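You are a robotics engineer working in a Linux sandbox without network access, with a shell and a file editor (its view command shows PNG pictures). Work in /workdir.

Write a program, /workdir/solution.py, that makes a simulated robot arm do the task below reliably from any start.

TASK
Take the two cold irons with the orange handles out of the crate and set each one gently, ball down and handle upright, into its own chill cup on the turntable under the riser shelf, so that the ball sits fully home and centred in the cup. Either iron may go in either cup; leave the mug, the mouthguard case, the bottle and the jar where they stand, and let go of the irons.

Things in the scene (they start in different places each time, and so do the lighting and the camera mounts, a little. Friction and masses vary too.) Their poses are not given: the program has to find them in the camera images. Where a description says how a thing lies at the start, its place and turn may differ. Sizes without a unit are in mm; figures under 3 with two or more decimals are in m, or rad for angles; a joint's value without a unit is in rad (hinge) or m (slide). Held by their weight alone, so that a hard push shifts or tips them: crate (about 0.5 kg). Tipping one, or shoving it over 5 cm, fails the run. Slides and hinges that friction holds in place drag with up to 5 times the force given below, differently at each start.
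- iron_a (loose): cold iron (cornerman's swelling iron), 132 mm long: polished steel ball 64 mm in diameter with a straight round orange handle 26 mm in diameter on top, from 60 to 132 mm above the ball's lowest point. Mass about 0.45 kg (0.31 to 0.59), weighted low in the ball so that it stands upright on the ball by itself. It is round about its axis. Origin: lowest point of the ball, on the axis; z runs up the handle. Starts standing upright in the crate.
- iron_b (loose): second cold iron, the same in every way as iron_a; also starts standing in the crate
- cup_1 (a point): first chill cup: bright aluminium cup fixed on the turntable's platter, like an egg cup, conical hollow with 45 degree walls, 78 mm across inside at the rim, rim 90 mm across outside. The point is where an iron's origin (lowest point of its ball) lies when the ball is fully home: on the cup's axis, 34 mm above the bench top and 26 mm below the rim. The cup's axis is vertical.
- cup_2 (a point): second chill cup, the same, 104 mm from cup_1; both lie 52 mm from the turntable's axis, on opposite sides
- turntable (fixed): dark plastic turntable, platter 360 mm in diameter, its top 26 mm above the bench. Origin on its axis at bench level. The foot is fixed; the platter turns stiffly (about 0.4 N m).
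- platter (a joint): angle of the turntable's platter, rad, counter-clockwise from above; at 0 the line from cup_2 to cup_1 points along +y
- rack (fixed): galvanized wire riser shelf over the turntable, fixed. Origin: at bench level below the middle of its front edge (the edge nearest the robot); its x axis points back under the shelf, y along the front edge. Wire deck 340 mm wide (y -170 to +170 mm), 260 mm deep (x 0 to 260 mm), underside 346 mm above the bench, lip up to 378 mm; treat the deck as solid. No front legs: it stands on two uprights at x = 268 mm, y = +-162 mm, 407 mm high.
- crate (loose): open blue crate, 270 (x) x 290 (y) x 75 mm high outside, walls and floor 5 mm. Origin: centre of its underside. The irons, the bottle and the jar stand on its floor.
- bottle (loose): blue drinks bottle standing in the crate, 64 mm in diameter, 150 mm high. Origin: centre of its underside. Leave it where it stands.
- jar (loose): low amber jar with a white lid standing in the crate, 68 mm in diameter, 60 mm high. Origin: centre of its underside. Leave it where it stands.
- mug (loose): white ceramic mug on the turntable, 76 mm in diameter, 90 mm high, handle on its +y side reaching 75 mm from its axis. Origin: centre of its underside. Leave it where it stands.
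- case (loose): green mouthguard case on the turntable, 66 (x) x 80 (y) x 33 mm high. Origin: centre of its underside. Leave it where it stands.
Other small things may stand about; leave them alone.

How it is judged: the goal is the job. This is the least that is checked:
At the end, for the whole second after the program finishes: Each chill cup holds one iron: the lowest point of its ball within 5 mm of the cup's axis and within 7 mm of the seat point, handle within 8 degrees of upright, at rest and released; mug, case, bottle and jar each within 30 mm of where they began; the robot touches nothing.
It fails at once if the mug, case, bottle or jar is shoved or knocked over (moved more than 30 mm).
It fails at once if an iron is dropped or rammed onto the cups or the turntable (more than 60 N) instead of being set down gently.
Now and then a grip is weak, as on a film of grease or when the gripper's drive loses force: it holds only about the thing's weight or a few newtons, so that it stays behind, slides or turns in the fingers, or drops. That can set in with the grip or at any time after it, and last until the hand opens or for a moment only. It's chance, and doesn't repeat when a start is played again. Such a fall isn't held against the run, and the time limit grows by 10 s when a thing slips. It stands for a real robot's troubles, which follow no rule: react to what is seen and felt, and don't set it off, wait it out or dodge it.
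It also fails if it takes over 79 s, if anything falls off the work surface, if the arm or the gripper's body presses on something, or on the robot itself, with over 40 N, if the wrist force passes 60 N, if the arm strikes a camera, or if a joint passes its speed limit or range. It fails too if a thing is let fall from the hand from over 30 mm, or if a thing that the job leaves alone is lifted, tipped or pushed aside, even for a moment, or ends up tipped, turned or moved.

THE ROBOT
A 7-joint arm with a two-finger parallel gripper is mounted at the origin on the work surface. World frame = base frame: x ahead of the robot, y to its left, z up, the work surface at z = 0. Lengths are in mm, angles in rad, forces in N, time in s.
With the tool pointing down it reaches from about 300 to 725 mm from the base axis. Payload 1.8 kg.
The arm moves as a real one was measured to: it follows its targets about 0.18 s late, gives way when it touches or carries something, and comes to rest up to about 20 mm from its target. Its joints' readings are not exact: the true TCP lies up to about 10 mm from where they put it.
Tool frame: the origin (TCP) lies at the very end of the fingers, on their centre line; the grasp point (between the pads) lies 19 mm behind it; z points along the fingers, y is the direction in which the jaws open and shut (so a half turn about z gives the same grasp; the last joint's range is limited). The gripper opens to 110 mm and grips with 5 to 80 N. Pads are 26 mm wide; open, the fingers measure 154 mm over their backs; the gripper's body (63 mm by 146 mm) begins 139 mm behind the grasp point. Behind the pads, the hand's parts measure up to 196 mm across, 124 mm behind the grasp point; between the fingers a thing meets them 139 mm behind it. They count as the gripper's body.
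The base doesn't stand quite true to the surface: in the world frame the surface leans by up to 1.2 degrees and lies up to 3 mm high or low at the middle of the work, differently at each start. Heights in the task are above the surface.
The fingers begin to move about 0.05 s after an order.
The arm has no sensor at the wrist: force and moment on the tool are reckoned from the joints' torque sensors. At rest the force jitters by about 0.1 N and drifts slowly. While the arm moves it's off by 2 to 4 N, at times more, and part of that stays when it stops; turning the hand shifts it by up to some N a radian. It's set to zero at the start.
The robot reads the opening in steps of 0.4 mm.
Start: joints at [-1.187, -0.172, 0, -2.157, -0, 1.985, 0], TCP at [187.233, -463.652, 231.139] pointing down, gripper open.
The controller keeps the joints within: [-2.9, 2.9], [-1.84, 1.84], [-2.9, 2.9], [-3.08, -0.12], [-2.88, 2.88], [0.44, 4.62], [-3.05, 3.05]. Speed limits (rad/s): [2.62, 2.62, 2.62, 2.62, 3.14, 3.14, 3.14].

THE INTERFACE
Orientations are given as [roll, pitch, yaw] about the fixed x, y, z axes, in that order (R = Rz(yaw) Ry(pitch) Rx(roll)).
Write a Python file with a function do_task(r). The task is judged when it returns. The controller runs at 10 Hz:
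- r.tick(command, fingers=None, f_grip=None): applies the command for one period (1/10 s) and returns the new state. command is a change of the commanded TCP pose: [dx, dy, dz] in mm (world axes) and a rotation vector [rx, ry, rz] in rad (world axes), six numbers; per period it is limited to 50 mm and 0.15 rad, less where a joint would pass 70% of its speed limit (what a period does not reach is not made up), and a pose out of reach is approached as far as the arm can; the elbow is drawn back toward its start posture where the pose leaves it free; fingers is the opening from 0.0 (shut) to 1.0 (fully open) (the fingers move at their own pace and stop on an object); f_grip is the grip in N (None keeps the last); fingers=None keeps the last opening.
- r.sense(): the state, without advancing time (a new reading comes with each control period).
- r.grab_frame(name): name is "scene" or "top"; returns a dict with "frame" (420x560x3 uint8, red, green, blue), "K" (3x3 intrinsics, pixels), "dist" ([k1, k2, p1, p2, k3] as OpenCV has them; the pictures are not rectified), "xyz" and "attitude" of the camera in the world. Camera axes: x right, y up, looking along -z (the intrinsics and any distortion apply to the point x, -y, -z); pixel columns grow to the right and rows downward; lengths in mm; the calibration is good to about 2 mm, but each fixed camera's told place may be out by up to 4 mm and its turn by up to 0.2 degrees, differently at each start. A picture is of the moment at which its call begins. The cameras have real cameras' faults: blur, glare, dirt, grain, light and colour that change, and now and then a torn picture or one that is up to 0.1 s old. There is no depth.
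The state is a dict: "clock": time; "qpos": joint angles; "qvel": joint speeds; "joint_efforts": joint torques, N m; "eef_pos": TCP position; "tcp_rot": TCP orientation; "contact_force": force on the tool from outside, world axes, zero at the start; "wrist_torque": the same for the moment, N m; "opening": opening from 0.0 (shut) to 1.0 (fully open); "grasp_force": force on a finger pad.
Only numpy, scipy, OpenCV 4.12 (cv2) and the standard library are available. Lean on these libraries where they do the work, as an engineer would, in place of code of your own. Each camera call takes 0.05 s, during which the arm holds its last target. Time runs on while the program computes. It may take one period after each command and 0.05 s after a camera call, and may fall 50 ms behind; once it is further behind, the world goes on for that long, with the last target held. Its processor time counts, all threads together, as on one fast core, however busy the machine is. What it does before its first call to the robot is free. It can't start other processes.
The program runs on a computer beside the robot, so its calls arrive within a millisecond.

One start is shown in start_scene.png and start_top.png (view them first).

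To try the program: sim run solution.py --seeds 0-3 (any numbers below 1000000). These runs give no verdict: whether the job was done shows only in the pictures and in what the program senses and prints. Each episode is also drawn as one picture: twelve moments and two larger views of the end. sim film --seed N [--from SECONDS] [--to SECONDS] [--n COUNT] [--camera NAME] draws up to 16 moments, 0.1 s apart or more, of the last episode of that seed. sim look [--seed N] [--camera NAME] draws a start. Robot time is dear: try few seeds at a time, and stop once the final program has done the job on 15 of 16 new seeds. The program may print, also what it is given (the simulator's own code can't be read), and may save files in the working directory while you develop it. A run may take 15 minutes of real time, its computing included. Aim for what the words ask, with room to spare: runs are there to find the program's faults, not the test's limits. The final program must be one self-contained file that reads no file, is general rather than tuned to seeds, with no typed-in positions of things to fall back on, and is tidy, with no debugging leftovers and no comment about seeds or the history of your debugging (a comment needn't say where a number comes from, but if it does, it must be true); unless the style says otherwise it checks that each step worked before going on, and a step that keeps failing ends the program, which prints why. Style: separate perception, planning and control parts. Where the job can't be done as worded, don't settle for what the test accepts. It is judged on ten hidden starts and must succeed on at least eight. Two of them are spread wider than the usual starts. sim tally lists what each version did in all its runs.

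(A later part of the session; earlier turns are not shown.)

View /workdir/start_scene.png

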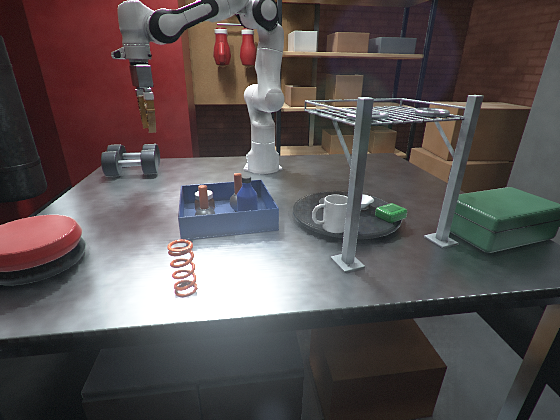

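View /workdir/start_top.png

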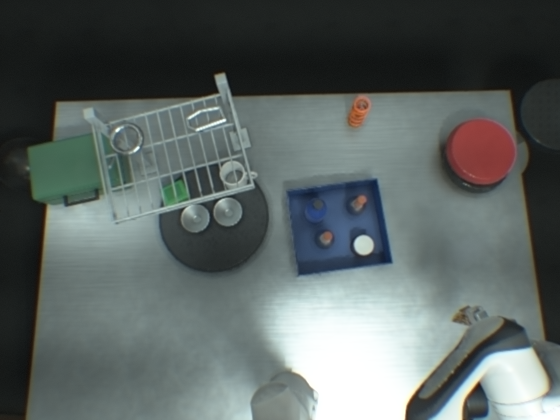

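```bash
cd /workdir/dev; cat > p_head.py <<'E'
"""Sets the two cold irons from the crate into the chill cups under the shelf.

The shelf keeps a vertical hand away from the cups, so each iron is gripped with
the hand tilted, carried upright at that same tilt, and seated by feel.

Parts: perception (Camera, find_*), planning (arm model, plan_*), control (Arm,
Job). Lengths in mm, angles in rad, forces in N, world frame throughout.
"""
from dataclasses import dataclass

import cv2
import numpy as np
from scipy import ndimage, optimize
from scipy.spatial.transform import Rotation

cv2.setNumThreads(1)

BALL_R, HANDLE_R, HANDLE_FOOT, IRON_H = 32.0, 13.0, 61.0, 132.0
PLATTER_R, PLATTER_Z = 180.0, 26.0
CUP_R, CUP_RIM_Z, CUP_SEAT_Z, CUP_ORBIT = 45.0, 60.0, 34.0, 52.0
DECK_DEPTH, DECK_HALF_WIDTH, DECK_Z, DECK_LIP_Z = 260.0, 170.0, 346.0, 378.0
POST_X, POST_Y, POST_H = 268.0, 162.0, 407.0
CRATE_HALF, CRATE_H, CRATE_WALL = np.array([135.0, 145.0]), 75.0, 5.0
BOTTLE_R, BOTTLE_H, JAR_R, JAR_H = 32.0, 150.0, 34.0, 60.0
MUG_R, MUG_H, MUG_REACH, CASE_R, CASE_H = 38.0, 90.0, 75.0, 52.0, 33.0
UP = np.array([0.0, 0.0, 1.0])


class Failure(Exception):
    """The job cannot go on; the message says why."""


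def heading(angle):
    return np.stack([np.cos(angle), np.sin(angle)], -1)


def turn2d(angle):
    c, s = np.cos(angle), np.sin(angle)
    return np.array([[c, -s], [s, c]])


def at_height(xy, z):
    xy = np.asarray(xy, float)
    return np.concatenate([xy, np.broadcast_to(z, xy.shape[:-1])[..., None]], -1)


def distance(a, b):
    return np.linalg.norm(np.asarray(a) - b, axis=-1)


E
cat > p_perc.py <<'E'
# ------------------------------------------------------------------ perception

class View:
    """One camera's picture (the median of a few frames) with its geometry."""

    def __init__(self, frames):
        first = frames[0]
        self.K, self.dist = np.asarray(first["K"], float), np.asarray(first["dist"], float)
        self.origin = np.asarray(first["xyz"], float)
        self.axes = Rotation.from_euler("xyz", first["attitude"]).as_matrix() * [1, -1, -1]
        stack = [f["frame"] for f in frames]
        for end in range(len(stack) - 1, 0, -1):
            for i in range(end):
                pair = stack[i], stack[i + 1]
                stack[i], stack[i + 1] = cv2.min(*pair), cv2.max(*pair)
        image = stack[len(stack) // 2].astype(np.float32)
        self.image = image * self._white_balance(image)

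    def _white_balance(self, image):
        """Gains that make the bench in front of the robot grey."""
        grid = np.mgrid[200:850:25, -450:450:25].reshape(2, -1).T
        colours = sample(image, self.project(at_height(grid, 0.0)))
        colours = colours[(colours.max(1) < 235) & (colours.min(1) > 30)]
        if len(colours) < 20:
            return np.ones(3, np.float32)
        return np.median(colours[:, 1:2] / colours, 0).astype(np.float32)

    def project(self, points):
        local = (np.asarray(points, float) - self.origin) @ self.axes
        x, y = local[..., 0] / local[..., 2], local[..., 1] / local[..., 2]
        k1, k2, p1, p2, k3 = self.dist
        r2 = x * x + y * y
        gain = 1 + r2 * (k1 + r2 * (k2 + r2 * k3))
        u = x * gain + 2 * p1 * x * y + p2 * (r2 + 2 * x * x)
        v = y * gain + 2 * p2 * x * y + p1 * (r2 + 2 * y * y)
        return np.stack([self.K[0, 0] * u + self.K[0, 2], self.K[1, 1] * v + self.K[1, 2]], -1)

    def on_plane(self, pixel, z):
        """Where the ray through a pixel meets the level plane at height z."""
        flat = cv2.undistortPoints(np.array([[pixel]], float), self.K, self.dist).ravel()
        ray = self.axes @ np.append(flat, 1.0)
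        return (self.origin + ray * (z - self.origin[2]) / ray[2])[:2]

    def log_grey(self):
        return np.log(self.image[..., 1] + 12)

    def blueness(self):
        red, _, blue = cv2.split(cv2.GaussianBlur(self.image, (0, 0), 0.8))
        return (blue - red) / (blue + red + 12)

    def orangeness(self):
        """High on the handles; low on red things and on the yellow fingers."""
        red, green, blue = cv2.split(self.image)
        warm = np.minimum(red - blue, 2.2 * (red - green) - 1.4 * np.maximum(green - blue, 0))
        return np.clip(np.minimum(warm, 6 * (green - blue) + 40), 0, None)


def sample(image, pixels):
    """Bilinear samples of an image at (..., 2) column-row positions."""
    shape = pixels.shape[:-1]
    grid = pixels.astype(np.float32).reshape(shape[0], -1, 2)
    values = cv2.remap(image, grid, None, cv2.INTER_LINEAR, borderMode=cv2.BORDER_REPLICATE)
    return values.reshape(shape + image.shape[2:])


class PlanView:
    """A picture redrawn on a level square of the world: axis 0 is x, axis 1 is y."""

    def __init__(self, view, image, centre, half, z, step, yaw=0.0):
        ticks = np.arange(-half, half + step / 2, step)
        local = np.stack(np.meshgrid(ticks, ticks, indexing="ij"), -1)
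        self.step = step
        self.xy = local @ turn2d(yaw).T + centre
        self.image = sample(image, view.project(at_height(self.xy, z)))

    def peak(self, score):
        index = np.unravel_index(np.argmax(score), score.shape)
        return self.xy[index], float(score[index])

    def read(self, score, xy):
        """A score map's values at world points (for a view that is not turned)."""
        return sample(score, ((xy - self.xy[0, 0]) / self.step)[..., ::-1])

    def ring_score(self, radius, softness):
        """Mean outward edge direction round each point: +1 for a dark disc, -1 for a bright one."""
        gradient = np.gradient(cv2.GaussianBlur(self.image, (0, 0), 1.0), self.step)
        strength = np.hypot(*gradient) + softness
        n = int(radius / self.step) + 3
        offsets = np.mgrid[-n:n + 1, -n:n + 1] * self.step
        rho = np.hypot(*offsets) + 1e-6
        ring = np.exp(-0.5 * ((rho - radius) / (0.7 * self.step)) ** 2)
        return sum(cv2.filter2D(g / strength, -1, (ring * o / rho / ring.sum()).astype(np.float32))
                   for g, o in zip(gradient, offsets))

    def disc_mean(self, image, radius):
        n = int(radius / self.step)
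        disc = cv2.getStructuringElement(cv2.MORPH_ELLIPSE, (2 * n + 1,) * 2).astype(np.float32)
        return cv2.filter2D(image, -1, disc / disc.sum())


def refine(score, start, steps):
    """The local maximum of score near start, and its value."""
    simplex = np.vstack([np.zeros(len(steps)), np.eye(len(steps))])
    best = optimize.minimize(lambda u: -score(start + u * steps), simplex[0], method="Nelder-Mead",
                             options=dict(initial_simplex=simplex, xatol=0.05, fatol=1e-3, maxfev=150))
    return start + best.x * steps, -best.fun


def reach_area(view, image, z, step):
    """Plan view of the bench in front of the robot, as far as the arm reaches."""
    return PlanView(view, image, np.array([550.0, 0.0]), 650, z, step)


def find_turntable(top):
    """Turntable axis and the two cup axes: a dark disc with two bright discs about its middle."""
    grey = top.log_grey()
    area = reach_area(top, grey, PLATTER_Z, 5.0)
    platter = area.ring_score(PLATTER_R, 0.006)
    rough, _ = area.peak(platter)
    near = PlanView(top, grey, rough, 150, CUP_RIM_Z, 1.5)
    rims = -near.ring_score(CUP_R, 0.03)

    def cup_axes(pose):
        arm = CUP_ORBIT * heading(pose[..., 2])
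        return np.stack([pose[..., :2] + arm, pose[..., :2] - arm], -2)

    poses = np.mgrid[-15:16:1.5, -15:16:1.5, 0:np.pi:0.03].reshape(3, -1).T + np.append(rough, 0)
    scores = near.read(rims, cup_axes(poses.reshape(21, -1, 3))).mean(-1).ravel()
    pose, score = refine(lambda p: near.read(rims, cup_axes(p)).mean(),
                         poses[np.argmax(scores)], np.array([1.0, 1.0, 0.02]))
    if score < 0.2:
        raise Failure("the chill cups are not to be seen")
    return pose[:2], cup_axes(pose)


def find_rack(top, turntable):
    """Rack origin and yaw, from the deck's grid of wires and its outline."""
    grey = top.log_grey()
    step, half = 3.0, 360
    area = PlanView(top, grey, turntable, 1.42 * half, DECK_Z + 6, step)
    flat = cv2.GaussianBlur(area.image, (0, 0), 0.9)
    depth, width = round(DECK_DEPTH / step), round(2 * DECK_HALF_WIDTH / step)
    margin = 12
    along = np.zeros((depth + 2 * margin, width + 2 * margin), np.float32)
    across = along.copy()
    inside_x, inside_y = slice(margin, margin + depth), slice(margin, margin + width)
    for column in np.linspace(0, width, 12):
        along[inside_x, margin + round(column)] = 1
    for row in np.linspace(0, depth, 4):
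        across[margin + round(row), inside_y] = 2
    templates = [cv2.GaussianBlur(t, (0, 0), 0.8) for t in (across, along)]
    templates = [t - t.mean() for t in templates]
    size, middle = int(2 * half / step) + 1, (flat.shape[0] - 1) / 2

    def match(yaw):
        to_area = turn2d(-yaw)
        warp = np.column_stack([to_area, middle - to_area @ np.full(2, half / step)])
        turned = cv2.warpAffine(flat, warp, (size, size), flags=cv2.INTER_LINEAR | cv2.WARP_INVERSE_MAP)
        ridges = [-cv2.Sobel(turned, -1, *order, ksize=3) for order in ((0, 2), (2, 0))]
        ridges = [cv2.blur(ridge, run) for ridge, run in zip(ridges, ((7, 1), (1, 7)))]
        score = sum(cv2.matchTemplate(np.tanh(8 * np.maximum(ridge, 0)), template, cv2.TM_CCORR)
                    for ridge, template in zip(ridges, templates))
        index = np.array(np.unravel_index(np.argmax(score), score.shape))
        origin = (index + margin) * step - half + [0, DECK_HALF_WIDTH]
        return score.max(), yaw, turntable + turn2d(yaw) @ origin

    bearing = np.arctan2(turntable[1], turntable[0])
    _, yaw, _ = max(map(match, bearing + np.radians(np.arange(-60, 61, 2.5))), key=lambda m: m[0])
    score, yaw, origin = max(map(match, yaw + np.radians(np.arange(-1.5, 1.6, 0.5))), key=lambda m: m[0])
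    DBG['rack']=score
    return origin, yaw


def find_crate(top):
    """Crate centre and yaw: the large blue patch's outline at rim height."""
    area = reach_area(top, top.blueness(), CRATE_H, 4.0)
    rough, blueness = area.peak(cv2.blur(np.clip(area.image, 0, 0.35), (60, 60)))
    if blueness < 0.08:
        raise Failure("the crate is not to be seen")
    near = PlanView(top, top.blueness(), rough, 280, CRATE_H, 2.0)
    blue = np.clip(near.image, 0, 0.3)
    run = np.linspace(-0.9, 0.9, 25)
    sides = [(np.column_stack([np.full(25, sign), run])[:, order], np.array([sign, 0])[order])
             for sign in (-1, 1) for order in ([0, 1], [1, 0])]
    rim = np.vstack([points * CRATE_HALF for points, _ in sides])
    outward = np.vstack([np.tile(normal, (25, 1)) for _, normal in sides])

    def contrast(pose, gap):
        inner, outer = ((rim + d * outward) @ turn2d(pose[2]).T + pose[:2] for d in (-gap, gap))
        return float(np.mean(near.read(blue, inner) - near.read(blue, outer)))

    fits = []
    for yaw in np.arange(-3, 3) * np.pi / 6:
        pose = np.append(rough, yaw)
        for gap in (30, 12, 5):
            pose, score = refine(lambda p: contrast(p, gap), pose, gap * np.array([0.6, 0.6, 0.005]))
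        fits.append((score, pose))
    pose = max(fits, key=lambda fit: fit[0])[1]
    return pose[:2], pose[2]


def in_frame(xy, pose):
    origin, yaw = pose
    return (xy - origin) @ turn2d(yaw)


def find_jar_and_bottle(top, side, crate, irons):
    """The jar by its white lid; the bottle by its black cap above a deep blue shoulder."""
    def free(plan, radius, taken):
        inside = np.all(np.abs(in_frame(plan.xy, crate)) < CRATE_HALF - radius, -1)
        return inside & np.all([distance(plan.xy, xy) > 62 for xy in taken], 0)

    lids = PlanView(top, top.log_grey(), crate[0], 200, CRATE_WALL + JAR_H, 2.0)
    jar, _ = lids.peak(np.where(free(lids, JAR_R, irons), lids.disc_mean(lids.image, JAR_R - 4), 0))

    def layer(view, image, z, radius):
        plan = PlanView(view, image, crate[0], 200, CRATE_WALL + z, 2.0)
        return plan.disc_mean(plan.image, radius)

    def deep_blue(view):
        _, green, blue = cv2.split(cv2.GaussianBlur(view.image, (0, 0), 0.8))
        return (blue - green) / (blue + green + 12)

    score = (2 * layer(top, deep_blue(top), 105, 28) - 1.5 * layer(top, deep_blue(top), BOTTLE_H - 4, 12)
             + 0.5 * layer(side, deep_blue(side), 110, 14) - 0.3 * layer(side, deep_blue(side), BOTTLE_H - 6, 8))
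    bottle, _ = lids.peak(np.where(free(lids, BOTTLE_R, [*irons, jar]), score, -9))
    return jar, bottle


def find_mug_and_case(top, side, turntable, cups):
    """The mug by its white rim and wall, the case by its green."""
    def free(plan, gap):
        return ((distance(plan.xy, turntable) < PLATTER_R - 25)
                & np.all([distance(plan.xy, cup) > gap for cup in cups], 0))

    red, green, blue = cv2.split(top.image)
    greens = PlanView(top, (2 * green - red - blue) / (green + 12), turntable, 220, PLATTER_Z + CASE_H, 2.0)
    case, _ = greens.peak(np.where(free(greens, 70), greens.disc_mean(greens.image, 34), -9))
    rims = PlanView(top, top.log_grey(), turntable, 220, PLATTER_Z + MUG_H, 2.0)
    walls = PlanView(side, side.log_grey(), turntable, 220, PLATTER_Z + MUG_H / 2, 2.0)
    score = (rims.ring_score(MUG_R - 6, 0.02) - rims.ring_score(MUG_R + 1, 0.02)
             + 0.3 * rims.disc_mean(rims.image, MUG_R) + 0.3 * walls.disc_mean(walls.image, MUG_R))
    mug, _ = rims.peak(np.where(free(rims, CUP_R + MUG_R) & (distance(rims.xy, case) > 70), score, -9))
    return mug, case


class HandleMatcher:
    """Compares a drawn handle with the orange in one picture, near an expected place."""

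    RIM = HANDLE_R * at_height(heading(np.arange(16) * np.pi / 8), 0.0)
    HALF, FINE = 22, 3

    def __init__(self, view, orange, ball):
        self.view = view
        centre = np.round(view.project(ball + 65 * UP))
        self.corner = centre - self.HALF
        self.patch = cv2.getRectSubPix(orange, (2 * self.HALF + 1,) * 2, tuple(centre))
        self.patch = np.sqrt(self.patch + 8) - np.sqrt(8)

    def draw(self, ball, axis):
        ends = [ball + (h - BALL_R) * axis + self.RIM for h in (HANDLE_FOOT, IRON_H)]
        pixels = (self.view.project(np.vstack(ends)) - self.corner + 0.5) * self.FINE - 0.5
        canvas = np.zeros(np.multiply(self.patch.shape, self.FINE), np.uint8)
        cv2.fillConvexPoly(canvas, cv2.convexHull(np.int32(pixels * 16)), 255, cv2.LINE_8, 4)
        small = cv2.resize(canvas, self.patch.shape, interpolation=cv2.INTER_AREA)
        return cv2.GaussianBlur(small.astype(np.float32) / 255, (0, 0), 0.8)

    def score(self, ball, axis=UP):
        """Orange inside the outline less orange just outside it."""
        shape = self.draw(ball, axis)
        fringe = cv2.GaussianBlur(shape, (0, 0), 2.5)
        weight = shape - 0.9 * fringe
        return float((weight * self.patch).sum() / ((weight * shape).sum() + 1e-6))


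def find_irons(top, side):
    """Lowest points of the upright irons that can be seen, most convincing first."""
    oranges = [view.orangeness() for view in (top, side)]
    smooth = cv2.GaussianBlur(oranges[0], (0, 0), 2.0) - cv2.GaussianBlur(oranges[0], (0, 0), 7.0)
    rows, columns = np.nonzero((smooth == cv2.dilate(smooth, np.ones((13, 13)))) & (smooth > 3))
    found = []
    for i in np.argsort(-smooth[rows, columns]):
        pixel = columns[i], rows[i]
        if not 250 < np.linalg.norm(top.on_plane(pixel, 110)) < 830:
            continue
        fits = []
        for floor in (CRATE_WALL, CUP_SEAT_Z):
            ball = at_height(top.on_plane(pixel, floor + 102), floor + BALL_R)
            above, beside = (HandleMatcher(v, o, ball) for v, o in zip((top, side), oranges))
            fits.append((above.score(ball) + beside.score(ball), ball, above, beside))
        _, start, above, beside = max(fits, key=lambda fit: fit[0])
        ball, score = refine(lambda b: above.score(b) + 0.5 * beside.score(b) - ((b[2] - start[2]) / 30) ** 2,
                             start, np.array([3.0, 3.0, 5.0]))
        found.append((score, ball - BALL_R * UP, above.score(ball), beside.score(ball)))
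    return sorted(found, key=lambda f: -f[0])

E
cat > tp.py <<'E'
import sys,time,pickle
DBG={}
exec(open('p_head.py').read()+open('p_perc.py').read())
np.set_printoptions(precision=0,suppress=True,linewidth=200)
ims=[];ims2=[];scenes=[]
seeds=range(int(sys.argv[1]),int(sys.argv[2]))
for s in seeds:
    d=pickle.load(open(f's{s}.pkl','rb'));t=[time.process_time()]
    tk=lambda:t.append(time.process_time())
    top,side=View(d['top']),View(d['scene']);tk()
    tt,cups=find_turntable(top);tk()
    rack=find_rack(top,tt);tk()
    crate=find_crate(top);tk()
    ir=find_irons(top,side);tk()
    irons=[f[1] for f in ir if np.all(np.abs(in_frame(f[1][:2],crate))<CRATE_HALF)][:2]
    jar,bot=find_jar_and_bottle(top,side,crate,[i[:2] for i in irons]);tk()
    mug,case=find_mug_and_case(top,side,tt,cups);tk()
    print(s,'tt',tt,'inrack',in_frame(tt,rack),'yaw %.0f sc %.0f'%(np.degrees(rack[1]),DBG['rack']),'cups',in_frame(cups,rack)[:,0],[(f[1],round(f[2],1),round(f[3],1)) for f in ir[:4]],np.diff(t)*1000 if s==seeds[0] else '')
    for view,L in ((top,ims),(side,ims2)):
        im=cv2.resize(np.clip(view.image,0,255).astype(np.uint8)[...,::-1],None,fx=2,fy=2,interpolation=cv2.INTER_CUBIC)
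        def poly(P,c): cv2.polylines(im,[np.int32((view.project(P)*2+.5)*16)],True,c,1,cv2.LINE_AA,4)
        circ=lambda c,r,z:at_height(c[:2]+r*heading(np.arange(0,6.28,.2)),z)
        for c in cups: poly(circ(c,45,60),(0,0,255))
        poly(circ(tt,180,26),(0,255,255));poly(circ(jar,34,65),(0,0,255));poly(circ(bot,15,155),(0,255,255));poly(circ(mug,38,116),(255,0,255));poly(circ(case,50,59),(255,0,255))
        for i in irons: poly(circ(i,13,i[2]+132),(0,255,0))
        poly(at_height(np.array([[0,-170],[260,-170],[260,170],[0,170]])@turn2d(rack[1]).T+rack[0],350),(0,255,0))
        poly(at_height(np.array([[1,1],[1,-1],[-1,-1],[-1,1]])*CRATE_HALF@turn2d(crate[1]).T+crate[0],75),(0,255,0))
        L.append(im[100:570,200:920] if view is top else im[160:630,200:920])
for n,L in (('a',ims),('b',ims2)):
  for k in range(len(L)//12):
    cv2.imwrite(f'{n}{k}.png',np.vstack([np.hstack(L[12*k+i*3:12*k+i*3+3]) for i in range(4)]))
E
python3 tp.py 0 24 | sed 's/array//g'
```

View /workdir/dev/a0.png

View /workdir/dev/a1.png

```text
0 tt [600. 301.] inrack [15. 22.] yaw -4 sc 945 cups [-22.  52.] [(([ 592., -131.,    7.]), 4.6, 5.6), (([489., -20.,   8.]), 2.7, 6.0), (([ -55., -733.,   35.]), 1.4, 2.0), (([ 29., 602.,  38.]), 1.3, 1.7)] [ 15.  28. 275.  67. 604.  31.  49.]
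1 tt [ 607. -285.] inrack [18. -2.] yaw 13 sc 582 cups [ 56. -20.] [(([108., 756.,  27.]), 108.9, 2.0), (([593., 146.,  -1.]), 6.0, 4.6), (([594., 266.,  -1.]), 5.5, 4.5), (([ 82., 772.,   9.]), 4.0, 1.8)] 
2 tt [612. 180.] inrack [24. 16.] yaw -16 sc 666 cups [14. 34.] [(([ 140., -732.,   42.]), -0.8, 113.0), (([-123., -375.,    3.]), 27.6, 1.5), (([ 587., -149.,    3.]), 4.7, 7.0), (([ 487., -118.,    6.]), 5.1, 6.0)] 
3 tt [ 618. -231.] inrack [27. -2.] yaw 0 sc 817 cups [58. -4.] [(([534., 229.,   1.]), 3.7, 6.4), (([635., 242.,   6.]), 3.5, 5.8), (([-91., 726.,   6.]), 0.7, 2.8), (([ 118., -430.,   33.]), 0.3, 3.4)] 
4 tt [661. 157.] inrack [18.  1.] yaw -8 sc 775 cups [17. 19.] [(([ 456., -247.,    7.]), 5.2, 4.0), (([ 552., -313.,   15.]), 4.9, 3.6), (([ 413., -343.,   -5.]), 0.9, 3.0), (([  28., -356.,   38.]), 1.0, 2.0)] 
5 tt [ 508. -309.] inrack [21. 13.] yaw 12 sc 556 cups [-13.  55.] [(([562.,  61.,   4.]), 5.5, 4.3), (([569., 160.,  10.]), 5.2, 5.4), (([  83., -768.,   42.]), 1.0, 2.1), (([ -45., -713.,   40.]), 0.5, 2.4)] 
6 tt [445. 233.] inrack [ 24. -14.] yaw 29 sc 646 cups [ 58. -10.] [(([573., -78.,   7.]), 4.5, 3.6), (([ 484., -195.,    7.]), 4.1, 3.8), (([ 221., -515.,    2.]), 1.5, 0.7), (([ 222., -514.,    2.]), 1.4, 0.7)] 
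7 tt [ 556. -199.] inrack [24. 13.] yaw 18 sc 505 cups [27. 21.] [(([647., 200.,  14.]), 4.3, 8.4), (([552., 241.,  -4.]), 3.9, 8.3), (([ 108., -411.,   32.]), 0.8, 2.8), (([  45., -795.,    5.]), 1.4, 1.5)] 
8 tt [536. 216.] inrack [24. 10.] yaw -1 sc 581 cups [21. 27.] [(([ -36., -874.,   34.]), 64.1, 2.0), (([ 605., -238.,    0.]), 3.9, 5.5), (([ 496., -171.,    2.]), 3.8, 5.6), (([ -68., -316.,    4.]), 1.8, 1.5)] 
9 tt [ 521. -263.] inrack [18. 13.] yaw 8 sc 644 cups [27.  9.] [(([449., 232.,   6.]), 5.2, 6.3), (([534., 280.,   9.]), 5.3, 5.7), (([576., 184.,  47.]), 1.7, 4.4), (([323., 277., -10.]), 1.3, 4.1)] 
10 tt [ 552. -300.] inrack [ 18. -11.] yaw 6 sc 643 cups [-19.  55.] [(([-111., -649.,   78.]), 163.4, 1.3), (([-12., 770.,  25.]), 54.4, 0.9), (([448., 155.,   6.]), 5.4, 5.5), (([462.,  60.,   7.]), 6.0, 3.0)] 
11 tt [481. 250.] inrack [27. -2.] yaw 3 sc 595 cups [14. 40.] [(([ -19., -760.,   20.]), 70.7, 1.5), (([ 644., -209.,   -0.]), 4.7, 4.2), (([679., -80.,  -1.]), 4.7, 4.1), (([ -32., -800.,   12.]), 2.8, 1.7)] 
12 tt [ 535. -262.] inrack [33. -2.] yaw 10 sc 436 cups [ 2. 64.] [(([ 127., -547.,   31.]), 148.0, 1.4), (([548., 299.,   2.]), 5.1, 7.7), (([628., 165.,   1.]), 4.0, 6.1), (([ -68., -740.,   16.]), 2.5, 2.5)] 
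13 tt [ 598. -171.] inrack [ 24. -41.] yaw 21 sc 543 cups [-13.  61.] [(([ -29., -470.,   53.]), 60.0, 1.5), (([444., 265.,  13.]), 2.9, 6.6), (([554., 179.,   9.]), 3.1, 6.4), (([ 224., -505.,    3.]), 1.6, 1.4)] 
14 tt [ 565. -194.] inrack [21. 13.] yaw 24 sc 457 cups [15. 27.] [(([519., 149.,   5.]), 4.9, 8.2), (([450., 266.,   3.]), 5.0, 7.8), (([ 746., -220.,   35.]), 2.2, 0.2), (([  67., -764.,    3.]), 1.3, 1.9)] 
15 tt [638. 186.] inrack [ 21. -11.] yaw 23 sc 650 cups [-11.  53.] [(([ 573., -173.,   -3.]), 3.9, 8.0), (([ 522., -282.,   -3.]), 3.6, 8.0), (([ -61., -735.,   10.]), 1.7, 2.0), (([ -53., -727.,   31.]), 1.8, 1.7)] 
16 tt [ 582. -324.] inrack [ 24. -11.] yaw 3 sc 869 cups [ 2. 46.] [(([ -70., -346.,   43.]), 111.1, 2.2), (([639., 122.,   1.]), 4.2, 5.7), (([665.,  29.,   2.]), 3.2, 5.7), (([ 102., -700.,   36.]), 1.2, 1.9)] 
17 tt [539. 215.] inrack [27. -2.] yaw 12 sc 901 cups [ 67. -13.] [(([ 459., -310.,   -5.]), 5.2, 7.1), (([ 355., -288.,   -2.]), 3.1, 6.5), (([-92., 756.,  34.]), 2.0, 3.2), (([ -23., -832.,   33.]), 2.3, 1.6)] 
18 tt [593. 259.] inrack [30.  4.] yaw -5 sc 706 cups [48. 12.] [(([542., -91.,   2.]), 6.1, 4.5), (([ 612., -185.,    2.]), 5.8, 4.4), (([ 225., -506.,    0.]), 2.7, 0.5), (([ -66., -626.,   31.]), 2.2, 1.5)] 
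19 tt [ 454. -292.] inrack [24.  7.] yaw 1 sc 462 cups [-8. 56.] [(([-102., -730.,   28.]), 164.0, -0.3), (([614.,  44.,   7.]), 3.9, 8.2), (([507., 191.,  15.]), 4.9, 5.6), (([484.,  71., -16.]), 0.7, 5.1)] 
20 tt [ 493. -259.] inrack [21. 10.] yaw -7 sc 846 cups [22. 20.] [(([601., 223.,   1.]), 5.2, 5.4), (([506., 178.,   1.]), 4.1, 5.8), (([  -2., -823.,   18.]), 2.3, 2.8), (([  62., -347.,   31.]), 1.5, 2.1)] 
21 tt [482. 233.] inrack [18. 19.] yaw -6 sc 487 cups [ 1. 35.] [(([  -3., -518.,   35.]), 128.1, 0.1), (([ 654., -252.,    9.]), 4.6, 7.2), (([ 561., -230.,    9.]), 4.7, 6.9), (([ -64., -739.,   40.]), 1.7, 1.4)] 
22 tt [ 440. -264.] inrack [15. 19.] yaw -2 sc 544 cups [ 9. 21.] [(([479., 149.,   3.]), 4.8, 8.2), (([591.,  68.,   3.]), 4.4, 7.3), (([ -76., -622.,   34.]), 1.4, 2.8), (([ -25., -461.,   32.]), 0.8, 2.6)] 
23 tt [577. 272.] inrack [27.  4.] yaw 5 sc 664 cups [29. 25.] [(([ 624., -124.,    9.]), 3.4, 9.2), (([708., -81.,  11.]), 3.1, 9.1), (([-54., 740.,  38.]), 0.6, 3.8), (([ 34., 688.,  32.]), 0.3, 3.4)]
```

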